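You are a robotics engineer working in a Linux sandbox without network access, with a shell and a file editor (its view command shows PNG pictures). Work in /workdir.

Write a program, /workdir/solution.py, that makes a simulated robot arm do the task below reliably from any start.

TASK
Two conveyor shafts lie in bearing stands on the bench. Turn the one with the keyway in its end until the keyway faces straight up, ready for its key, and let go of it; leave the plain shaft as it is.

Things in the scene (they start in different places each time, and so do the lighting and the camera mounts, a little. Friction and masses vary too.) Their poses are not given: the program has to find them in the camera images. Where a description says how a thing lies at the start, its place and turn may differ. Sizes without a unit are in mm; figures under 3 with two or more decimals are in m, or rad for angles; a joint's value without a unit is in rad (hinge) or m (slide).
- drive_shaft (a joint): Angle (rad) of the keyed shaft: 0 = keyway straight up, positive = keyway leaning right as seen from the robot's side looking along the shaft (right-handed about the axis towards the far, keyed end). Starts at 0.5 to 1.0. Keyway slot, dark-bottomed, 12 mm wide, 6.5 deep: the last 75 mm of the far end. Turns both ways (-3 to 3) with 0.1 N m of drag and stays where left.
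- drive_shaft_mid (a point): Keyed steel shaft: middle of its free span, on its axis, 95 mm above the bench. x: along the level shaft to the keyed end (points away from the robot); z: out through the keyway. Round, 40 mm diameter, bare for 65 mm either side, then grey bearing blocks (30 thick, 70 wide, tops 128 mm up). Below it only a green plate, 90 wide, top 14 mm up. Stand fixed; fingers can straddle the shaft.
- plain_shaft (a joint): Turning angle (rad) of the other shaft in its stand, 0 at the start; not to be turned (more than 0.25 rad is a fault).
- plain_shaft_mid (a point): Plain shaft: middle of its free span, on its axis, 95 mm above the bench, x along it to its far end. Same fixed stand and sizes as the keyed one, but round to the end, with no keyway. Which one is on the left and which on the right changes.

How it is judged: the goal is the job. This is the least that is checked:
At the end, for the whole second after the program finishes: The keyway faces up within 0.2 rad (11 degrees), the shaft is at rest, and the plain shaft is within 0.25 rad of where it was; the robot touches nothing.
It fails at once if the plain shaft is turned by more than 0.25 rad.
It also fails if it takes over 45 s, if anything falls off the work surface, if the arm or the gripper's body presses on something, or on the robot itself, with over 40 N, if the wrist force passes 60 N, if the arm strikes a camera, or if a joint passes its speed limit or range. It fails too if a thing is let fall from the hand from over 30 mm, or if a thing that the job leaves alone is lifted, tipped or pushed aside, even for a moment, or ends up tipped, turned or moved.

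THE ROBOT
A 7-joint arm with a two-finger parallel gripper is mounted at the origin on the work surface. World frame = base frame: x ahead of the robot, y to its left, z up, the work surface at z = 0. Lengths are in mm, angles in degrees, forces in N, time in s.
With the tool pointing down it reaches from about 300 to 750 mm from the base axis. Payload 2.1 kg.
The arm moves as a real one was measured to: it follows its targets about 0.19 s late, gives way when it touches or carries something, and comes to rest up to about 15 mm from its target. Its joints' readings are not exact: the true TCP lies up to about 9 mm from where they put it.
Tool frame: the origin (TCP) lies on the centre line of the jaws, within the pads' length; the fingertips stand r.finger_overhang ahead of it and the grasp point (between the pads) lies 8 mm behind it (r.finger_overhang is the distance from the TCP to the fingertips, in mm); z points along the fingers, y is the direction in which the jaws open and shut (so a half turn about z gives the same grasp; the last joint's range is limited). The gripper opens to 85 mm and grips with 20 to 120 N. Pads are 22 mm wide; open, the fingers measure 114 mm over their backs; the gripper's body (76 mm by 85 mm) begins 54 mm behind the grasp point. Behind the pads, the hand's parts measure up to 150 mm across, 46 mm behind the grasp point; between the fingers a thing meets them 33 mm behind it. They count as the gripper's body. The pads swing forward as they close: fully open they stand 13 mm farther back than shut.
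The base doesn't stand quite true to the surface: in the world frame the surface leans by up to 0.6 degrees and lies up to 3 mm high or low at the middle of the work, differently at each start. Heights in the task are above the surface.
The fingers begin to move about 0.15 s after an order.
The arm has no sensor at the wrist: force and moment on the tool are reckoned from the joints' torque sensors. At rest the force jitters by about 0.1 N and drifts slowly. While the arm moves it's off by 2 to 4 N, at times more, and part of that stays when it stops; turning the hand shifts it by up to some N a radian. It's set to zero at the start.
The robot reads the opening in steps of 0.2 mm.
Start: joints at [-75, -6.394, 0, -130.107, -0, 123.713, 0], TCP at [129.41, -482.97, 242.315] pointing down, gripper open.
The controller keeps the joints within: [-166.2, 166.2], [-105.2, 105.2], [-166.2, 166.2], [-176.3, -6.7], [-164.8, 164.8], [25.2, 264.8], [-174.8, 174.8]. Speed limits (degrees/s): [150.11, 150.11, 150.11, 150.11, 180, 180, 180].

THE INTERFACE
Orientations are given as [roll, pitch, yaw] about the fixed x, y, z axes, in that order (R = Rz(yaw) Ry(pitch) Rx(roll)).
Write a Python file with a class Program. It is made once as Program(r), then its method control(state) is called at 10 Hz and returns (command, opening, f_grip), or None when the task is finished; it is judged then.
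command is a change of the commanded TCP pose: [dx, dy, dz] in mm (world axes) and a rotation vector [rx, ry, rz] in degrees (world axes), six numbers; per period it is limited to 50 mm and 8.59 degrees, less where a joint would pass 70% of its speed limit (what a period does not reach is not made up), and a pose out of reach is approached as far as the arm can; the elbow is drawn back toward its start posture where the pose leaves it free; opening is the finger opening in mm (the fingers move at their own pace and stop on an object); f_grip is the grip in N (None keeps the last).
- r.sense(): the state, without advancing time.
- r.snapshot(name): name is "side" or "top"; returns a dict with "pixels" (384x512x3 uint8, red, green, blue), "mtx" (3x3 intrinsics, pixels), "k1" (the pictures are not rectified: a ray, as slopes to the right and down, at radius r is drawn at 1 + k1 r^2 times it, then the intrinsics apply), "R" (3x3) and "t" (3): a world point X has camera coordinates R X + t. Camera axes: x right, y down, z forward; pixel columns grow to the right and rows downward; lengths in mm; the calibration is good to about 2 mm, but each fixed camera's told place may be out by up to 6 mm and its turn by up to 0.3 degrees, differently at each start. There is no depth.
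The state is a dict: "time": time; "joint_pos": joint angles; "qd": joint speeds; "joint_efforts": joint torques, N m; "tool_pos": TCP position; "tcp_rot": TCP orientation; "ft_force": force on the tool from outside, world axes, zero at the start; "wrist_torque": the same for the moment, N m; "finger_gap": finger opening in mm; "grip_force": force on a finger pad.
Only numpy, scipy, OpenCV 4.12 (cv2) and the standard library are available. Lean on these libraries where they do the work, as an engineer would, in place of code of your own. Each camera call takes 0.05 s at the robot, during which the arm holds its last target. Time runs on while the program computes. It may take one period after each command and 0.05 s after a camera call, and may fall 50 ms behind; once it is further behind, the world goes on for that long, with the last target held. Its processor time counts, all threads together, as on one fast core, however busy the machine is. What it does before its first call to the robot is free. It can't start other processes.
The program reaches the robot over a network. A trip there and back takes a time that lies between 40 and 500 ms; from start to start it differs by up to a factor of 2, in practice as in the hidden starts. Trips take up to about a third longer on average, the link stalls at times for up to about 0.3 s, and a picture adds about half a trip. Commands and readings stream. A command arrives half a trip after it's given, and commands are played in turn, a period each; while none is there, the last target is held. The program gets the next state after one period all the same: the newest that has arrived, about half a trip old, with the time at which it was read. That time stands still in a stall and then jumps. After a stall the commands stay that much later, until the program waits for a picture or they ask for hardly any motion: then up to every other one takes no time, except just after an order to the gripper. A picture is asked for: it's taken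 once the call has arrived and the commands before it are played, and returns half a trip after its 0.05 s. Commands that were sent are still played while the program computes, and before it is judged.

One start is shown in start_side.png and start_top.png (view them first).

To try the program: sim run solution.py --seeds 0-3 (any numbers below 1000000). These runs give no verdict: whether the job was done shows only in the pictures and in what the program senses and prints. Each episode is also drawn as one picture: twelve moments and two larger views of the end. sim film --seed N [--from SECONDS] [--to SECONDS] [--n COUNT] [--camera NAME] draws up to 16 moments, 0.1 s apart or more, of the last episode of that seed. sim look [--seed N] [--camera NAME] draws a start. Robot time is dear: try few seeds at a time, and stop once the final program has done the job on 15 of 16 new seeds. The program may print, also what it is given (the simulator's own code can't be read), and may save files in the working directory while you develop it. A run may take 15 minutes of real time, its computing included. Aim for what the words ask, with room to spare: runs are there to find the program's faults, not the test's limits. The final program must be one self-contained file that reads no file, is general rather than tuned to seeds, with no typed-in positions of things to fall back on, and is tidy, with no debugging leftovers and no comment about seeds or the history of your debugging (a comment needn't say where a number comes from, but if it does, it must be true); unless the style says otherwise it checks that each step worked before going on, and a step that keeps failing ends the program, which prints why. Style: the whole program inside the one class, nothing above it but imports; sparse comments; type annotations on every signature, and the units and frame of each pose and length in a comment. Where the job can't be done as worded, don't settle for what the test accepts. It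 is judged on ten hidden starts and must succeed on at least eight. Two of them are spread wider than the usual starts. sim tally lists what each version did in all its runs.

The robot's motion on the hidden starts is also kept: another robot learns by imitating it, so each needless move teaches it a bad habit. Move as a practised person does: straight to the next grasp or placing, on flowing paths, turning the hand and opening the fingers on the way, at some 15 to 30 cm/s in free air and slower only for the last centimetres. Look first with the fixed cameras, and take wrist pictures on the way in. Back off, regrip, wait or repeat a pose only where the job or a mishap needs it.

View /workdir/start_side.png

View /workdir/start_top.png

```bash
cd /workdir; ls -la; sim --help; sim run --help; sim look --help; sim film --help; nproc; python3 -c "import cv2,scipy;print(cv2.__version__,scipy.__version__)"
```

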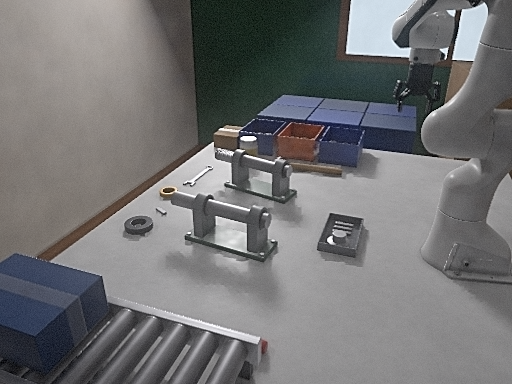

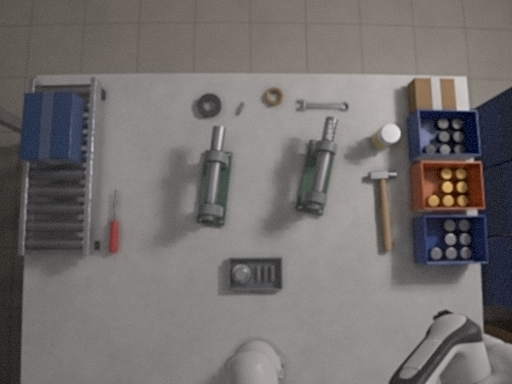

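```text
total 572
drwxr-xr-x  3 agent agent   4096 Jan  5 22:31 .
drwxr-xr-x 23 root  root    4096 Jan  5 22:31 ..
drwxr-xr-x  2 agent agent   4096 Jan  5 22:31 pics
-rw-r--r--  1 agent agent 302680 Jan  1  1970 start_side.png
-rw-r--r--  1 agent agent 269747 Jan  1  1970 start_top.png
usage: sim [-h] {run,look,film,tally} ...

positional arguments:
  {run,look,film,tally}

options:
  -h, --help            show this help message and exit
usage: sim run [-h] [--seeds SEEDS] [--film] program

positional arguments:
  program

options:
  -h, --help     show this help message and exit
  --seeds SEEDS
  --film
usage: sim look [-h] [--seed SEED] [--camera CAMERA]

options:
  -h, --help       show this help message and exit
  --seed SEED
  --camera CAMERA
usage: sim film [-h] [--seed SEED] [--from START] [--to STOP] [--n N]
                [--camera CAMERA]

options:
  -h, --help       show this help message and exit
  --seed SEED
  --from START
  --to STOP
  --n N
  --camera CAMERA
4
4.12.0 1.16.1
```

```bash
cd /workdir; python3 -c "
import cv2,numpy as np
a=cv2.imread('start_top.png')[100:240,170:370];b=cv2.imread('start_side.png')[130:270,140:340]
cv2.imwrite('z.png',cv2.resize(np.vstack([a,b]),None,fx=5,fy=5,interpolation=cv2.INTER_CUBIC))"; sim look --seed 1; sim tally; ls pics
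```

View /workdir/z.png

```text
picture: /workdir/pics/look_1.png
no runs yet
look_1.png
```

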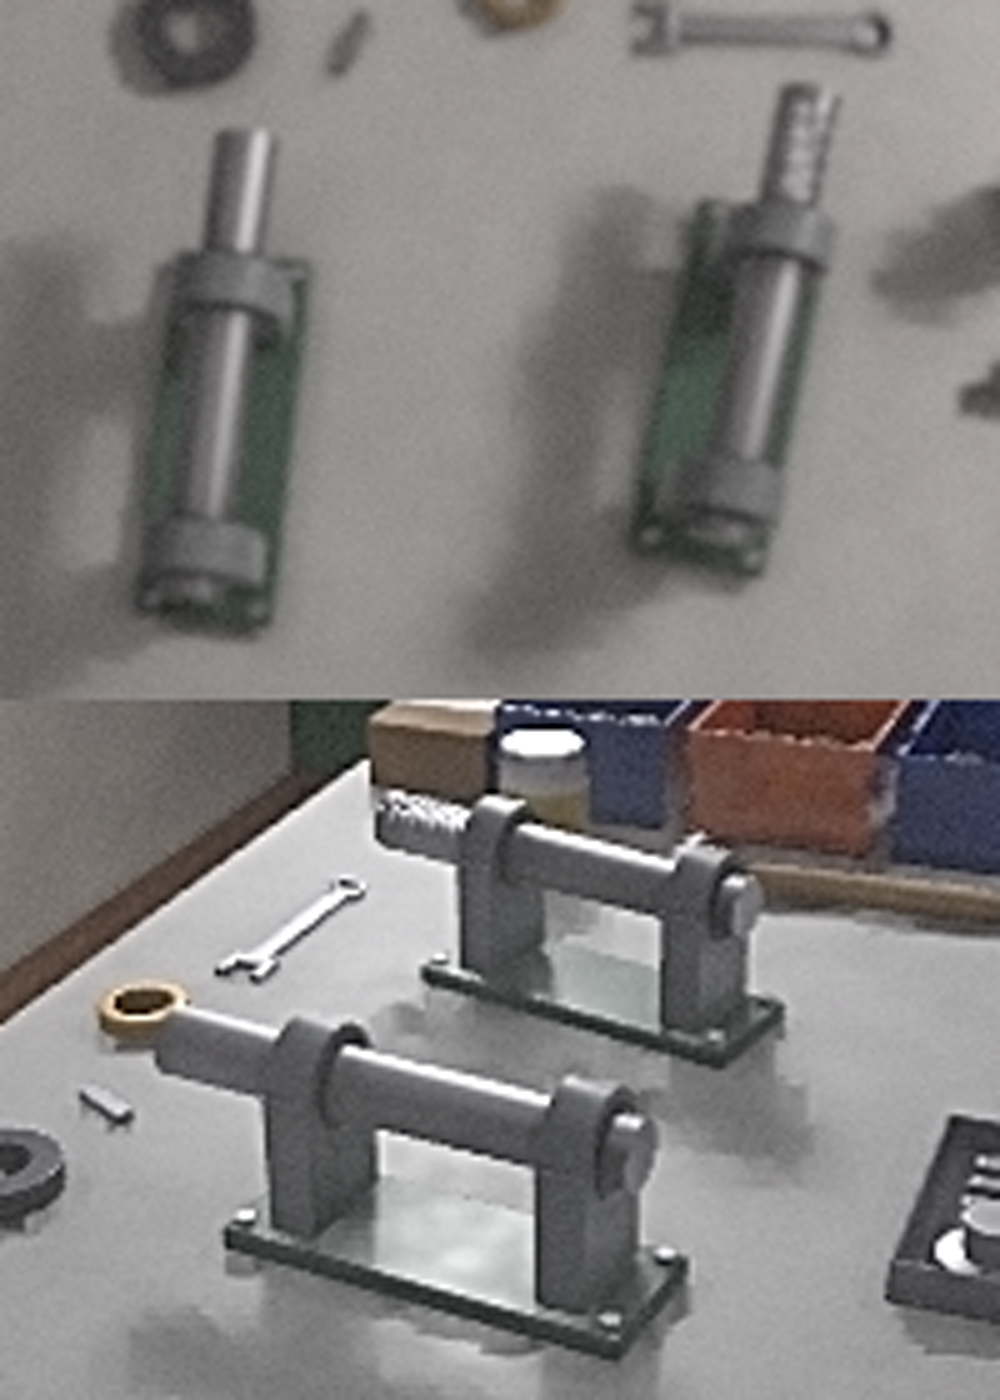

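```bash
cd /workdir; mkdir -p d; cat > grab.py <<'E'
import numpy as np, pickle, os, time
class Program:
    def __init__(self, r):
        self.r=r
    def control(self, s):
        r=self.r
        d={'top':[r.snapshot('top') for _ in range(3)],'side':[r.snapshot('side') for _ in range(2)],'s':s}
        print(s, r.finger_overhang, r.sense()['time'])
        for c in('top','side'): print({k:v for k,v in d[c][0].items() if k!='pixels'})
        n='d/g%d.pkl'%(int(abs(d['top'][0]['t'][0])*1e6)%1000000)
        print(n)
        pickle.dump(d,open(n,'wb'))
        return None
E
sim run grab.py --seeds 0-3; ls d pics
```

View /workdir/pics/look_1.png

```text
seed 0: ran (2.28 s)
  peaks (forces smoothed over 0.04 s; joint_speed as a share of its limit): {'wrist_N': 0.05, 'joint_speed': 0.0}
  printed:
    {'time': 0.0, 'joint_pos': array([-7.50004280e+01, -6.28392313e+00,  4.81836906e-04, -1.30132002e+02,
           -1.33902033e-06,  1.23721976e+02,  4.72131032e-04]), 'qd': array([-0.19737083, -0.10264777, -0.16963571, -0.03870061,  0.09257689,
            0.31603356,  0.07680038]), 'joint_efforts': array([ -0.08044068, -26.81399335,  -0.1469764 ,  23.18930044,
             0.66398206,   2.47326043,   0.07907861]), 'tool_pos': array([ 129.33062561, -482.66709056,  241.17089643]), 'tcp_rot': array([ 1.79999945e+02,  1.26103151e-01, -7.50004205e+01]), 'ft_force': array([0., 0., 0.]), 'wrist_torque': array([-0.00224233, -0.00145042, -0.00337282]), 'grip_force': 0.0, 'finger_gap': 85.491} 11.0 0.9333
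    {'mtx': array([[390.46994251,   0.        , 255.17384945],
           [  0.        , 390.46994251, 195.4393765 ],
           [  0.        ,   0.        ,   1.        ]]), 'k1': -0.06860948177385981, 'R': array([[-0.00732605, -0.99996649, -0.00365246],
           [-0.99057726,  0.0077567 , -0.13673521],
           [ 0.13675895,  0.00261631, -0.9906009 ]]), 't': array([   6.51837538,  533.61840595, 1202.27461695])}
    {'mtx': array([[410.79393575,   0.        , 257.25327344],
           [  0.        , 410.79393575, 186.59401832],
           [  0.        ,   0.        ,   1.        ]]), 'k1': -0.01688805818785371, 'R': array([[-0.9440539 , -0.32941196,  0.01581161],
           [-0.15327598,  0.39580878, -0.9054512 ],
           [ 0.29200808, -0.85721827, -0.42415576]]), 't': array([ 491.96914812,  195.31326025, 1054.89253081])}
    d/g518375.pkl
seed 1: ran (2.53 s)
  peaks (forces smoothed over 0.04 s; joint_speed as a share of its limit): {'wrist_N': 0.05, 'joint_speed': 0.0}
  printed:
    {'time': 0.0, 'joint_pos': array([-7.50001121e+01, -6.28430856e+00,  5.66304821e-05, -1.30132508e+02,
            9.21763962e-05,  1.23722766e+02, -1.20759147e-04]), 'qd': array([-0.1713201 , -0.00567925,  0.21132699,  0.16375003,  0.11967208,
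            0.14835219,  0.10502858]), 'joint_efforts': array([  0.18084848, -26.85821068,   0.15921607,  23.21907273,
             0.71283031,   2.48527395,   0.07819025]), 'tool_pos': array([ 129.33024748, -482.66788563,  241.17146819]), 'tcp_rot': array([-1.79999929e+02,  1.25433691e-01, -7.49999863e+01]), 'ft_force': array([0., 0., 0.]), 'wrist_torque': array([ 0.00332833, -0.00761508,  0.002253  ]), 'grip_force': 0.0, 'finger_gap': 85.491} 11.0 1.1667
    {'mtx': array([[390.46994251,   0.        , 255.17384945],
           [  0.        , 390.46994251, 195.4393765 ],
           [  0.        ,   0.        ,   1.        ]]), 'k1': -0.06860948177385981, 'R': array([[-2.00113324e-02, -9.99795405e-01, -2.94851925e-03],
           [-9.90280946e-01,  2.02267039e-02, -1.37602789e-01],
           [ 1.37634275e-01,  1.66247291e-04, -9.90483104e-01]]), 't': array([  28.47229826,  529.91940548, 1222.21839597])}
    {'mtx': array([[410.79393575,   0.        , 257.25327344],
           [  0.        , 410.79393575, 186.59401832],
           [  0.        ,   0.        ,   1.        ]]), 'k1': -0.01688805818785371, 'R': array([[-0.95105003, -0.30880466, -0.0119798 ],
           [-0.12227443,  0.41161387, -0.90311848],
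           [ 0.28381824, -0.85744604, -0.4292243 ]]), 't': array([ 500.11060694,  173.04986763, 1077.51061894])}
    d/g472298.pkl
seed 2: ran (2.38 s)
  peaks (forces smoothed over 0.04 s; joint_speed as a share of its limit): {'wrist_N': 0.07, 'joint_speed': 0.0}
  printed:
    {'time': 0.0, 'joint_pos': array([-7.49997191e+01, -6.28350162e+00,  2.56537600e-04, -1.30131996e+02,
           -2.36450721e-04,  1.23723030e+02,  8.65040540e-05]), 'qd': array([ 0.1240562 ,  0.09195782,  0.1269568 , -0.15597197,  0.08726926,
            0.03615973,  0.01183725]), 'joint_efforts': array([-1.41422250e-01, -2.67881809e+01, -2.67041990e-01,  2.31956633e+01,
            6.78093613e-01,  2.47866592e+00,  2.17055824e-02]), 'tool_pos': array([ 129.33517479, -482.67035206,  241.16887739]), 'tcp_rot': array([ 1.79999775e+02,  1.25464699e-01, -7.49994194e+01]), 'ft_force': array([0., 0., 0.]), 'wrist_torque': array([ 0.00083823,  0.0043731 , -0.00238175]), 'grip_force': 0.0, 'finger_gap': 85.491} 11.0 1.025
    {'mtx': array([[390.46994251,   0.        , 255.17384945],
           [  0.        , 390.46994251, 195.4393765 ],
           [  0.        ,   0.        ,   1.        ]]), 'k1': -0.06860948177385981, 'R': array([[ 0.01444761, -0.99969515,  0.02002201],
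           [-0.98960899, -0.01716099, -0.14275695],
           [ 0.14305703, -0.01775146, -0.98955524]]), 't': array([  -6.04751926,  536.1053021 , 1223.04710449])}
    {'mtx': array([[410.79393575,   0.        , 257.25327344],
           [  0.        , 410.79393575, 186.59401832],
           [  0.        ,   0.        ,   1.        ]]), 'k1': -0.01688805818785371, 'R': array([[-9.43413365e-01, -3.31618679e-01, -5.23002742e-04],
           [-1.45489010e-01,  4.15314109e-01, -8.97968340e-01],
           [ 2.98000285e-01, -8.47079242e-01, -4.40059754e-01]]), 't': array([ 504.72529042,  192.31952207, 1084.56229998])}
    d/g47519.pkl
seed 3: ran (2.65 s)
  peaks (forces smoothed over 0.04 s; joint_speed as a share of its limit): {'wrist_N': 0.09, 'joint_speed': 0.0}
  printed:
    {'time': 0.0, 'joint_pos': array([-7.50000113e+01, -6.28471421e+00, -4.88112358e-05, -1.30132513e+02,
            4.99369596e-04,  1.23722642e+02,  1.76058417e-04]), 'qd': array([ 0.0243364 ,  0.11574944, -0.0475575 , -0.13321848, -0.01609146,
           -0.1113824 ,  0.01191281]), 'joint_efforts': array([ -0.26467128, -26.91972448,  -0.43347791,  23.0926843 ,
             0.67164327,   2.49692234,   0.08984541]), 'tool_pos': array([ 129.33144292, -482.66759773,  241.1747801 ]), 'tcp_rot': array([-1.79999580e+02,  1.25157102e-01, -7.50005131e+01]), 'ft_force': array([0., 0., 0.]), 'wrist_torque': array([-0.00221515, -0.00307946, -0.00470903]), 'grip_force': 0.0, 'finger_gap': 85.491} 11.0 1.275
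    {'mtx': array([[390.46994251,   0.        , 255.17384945],
           [  0.        , 390.46994251, 195.4393765 ],
           [  0.        ,   0.        ,   1.        ]]), 'k1': -0.06860948177385981, 'R': array([[ 0.0233788 , -0.99967462, -0.01020213],
           [-0.99237688, -0.02197056, -0.12126592],
           [ 0.12100231,  0.01295941, -0.99256763]]), 't': array([  18.02387623,  511.54166269, 1231.71744774])}
    {'mtx': array([[410.79393575,   0.        , 257.25327344],
           [  0.        , 410.79393575, 186.59401832],
           [  0.        ,   0.        ,   1.        ]]), 'k1': -0.01688805818785371, 'R': array([[-9.46906681e-01, -3.21508251e-01, -4.26097705e-04],
           [-1.26352216e-01,  3.73350794e-01, -9.19045321e-01],
           [ 2.95639738e-01, -8.70196316e-01, -3.94151641e-01]]), 't': array([ 477.72017891,  198.42903709, 1074.51895753])}
    d/g23876.pkl
4 run
d:
g23876.pkl
g472298.pkl
g47519.pkl
g518375.pkl

pics:
look_1.png
```

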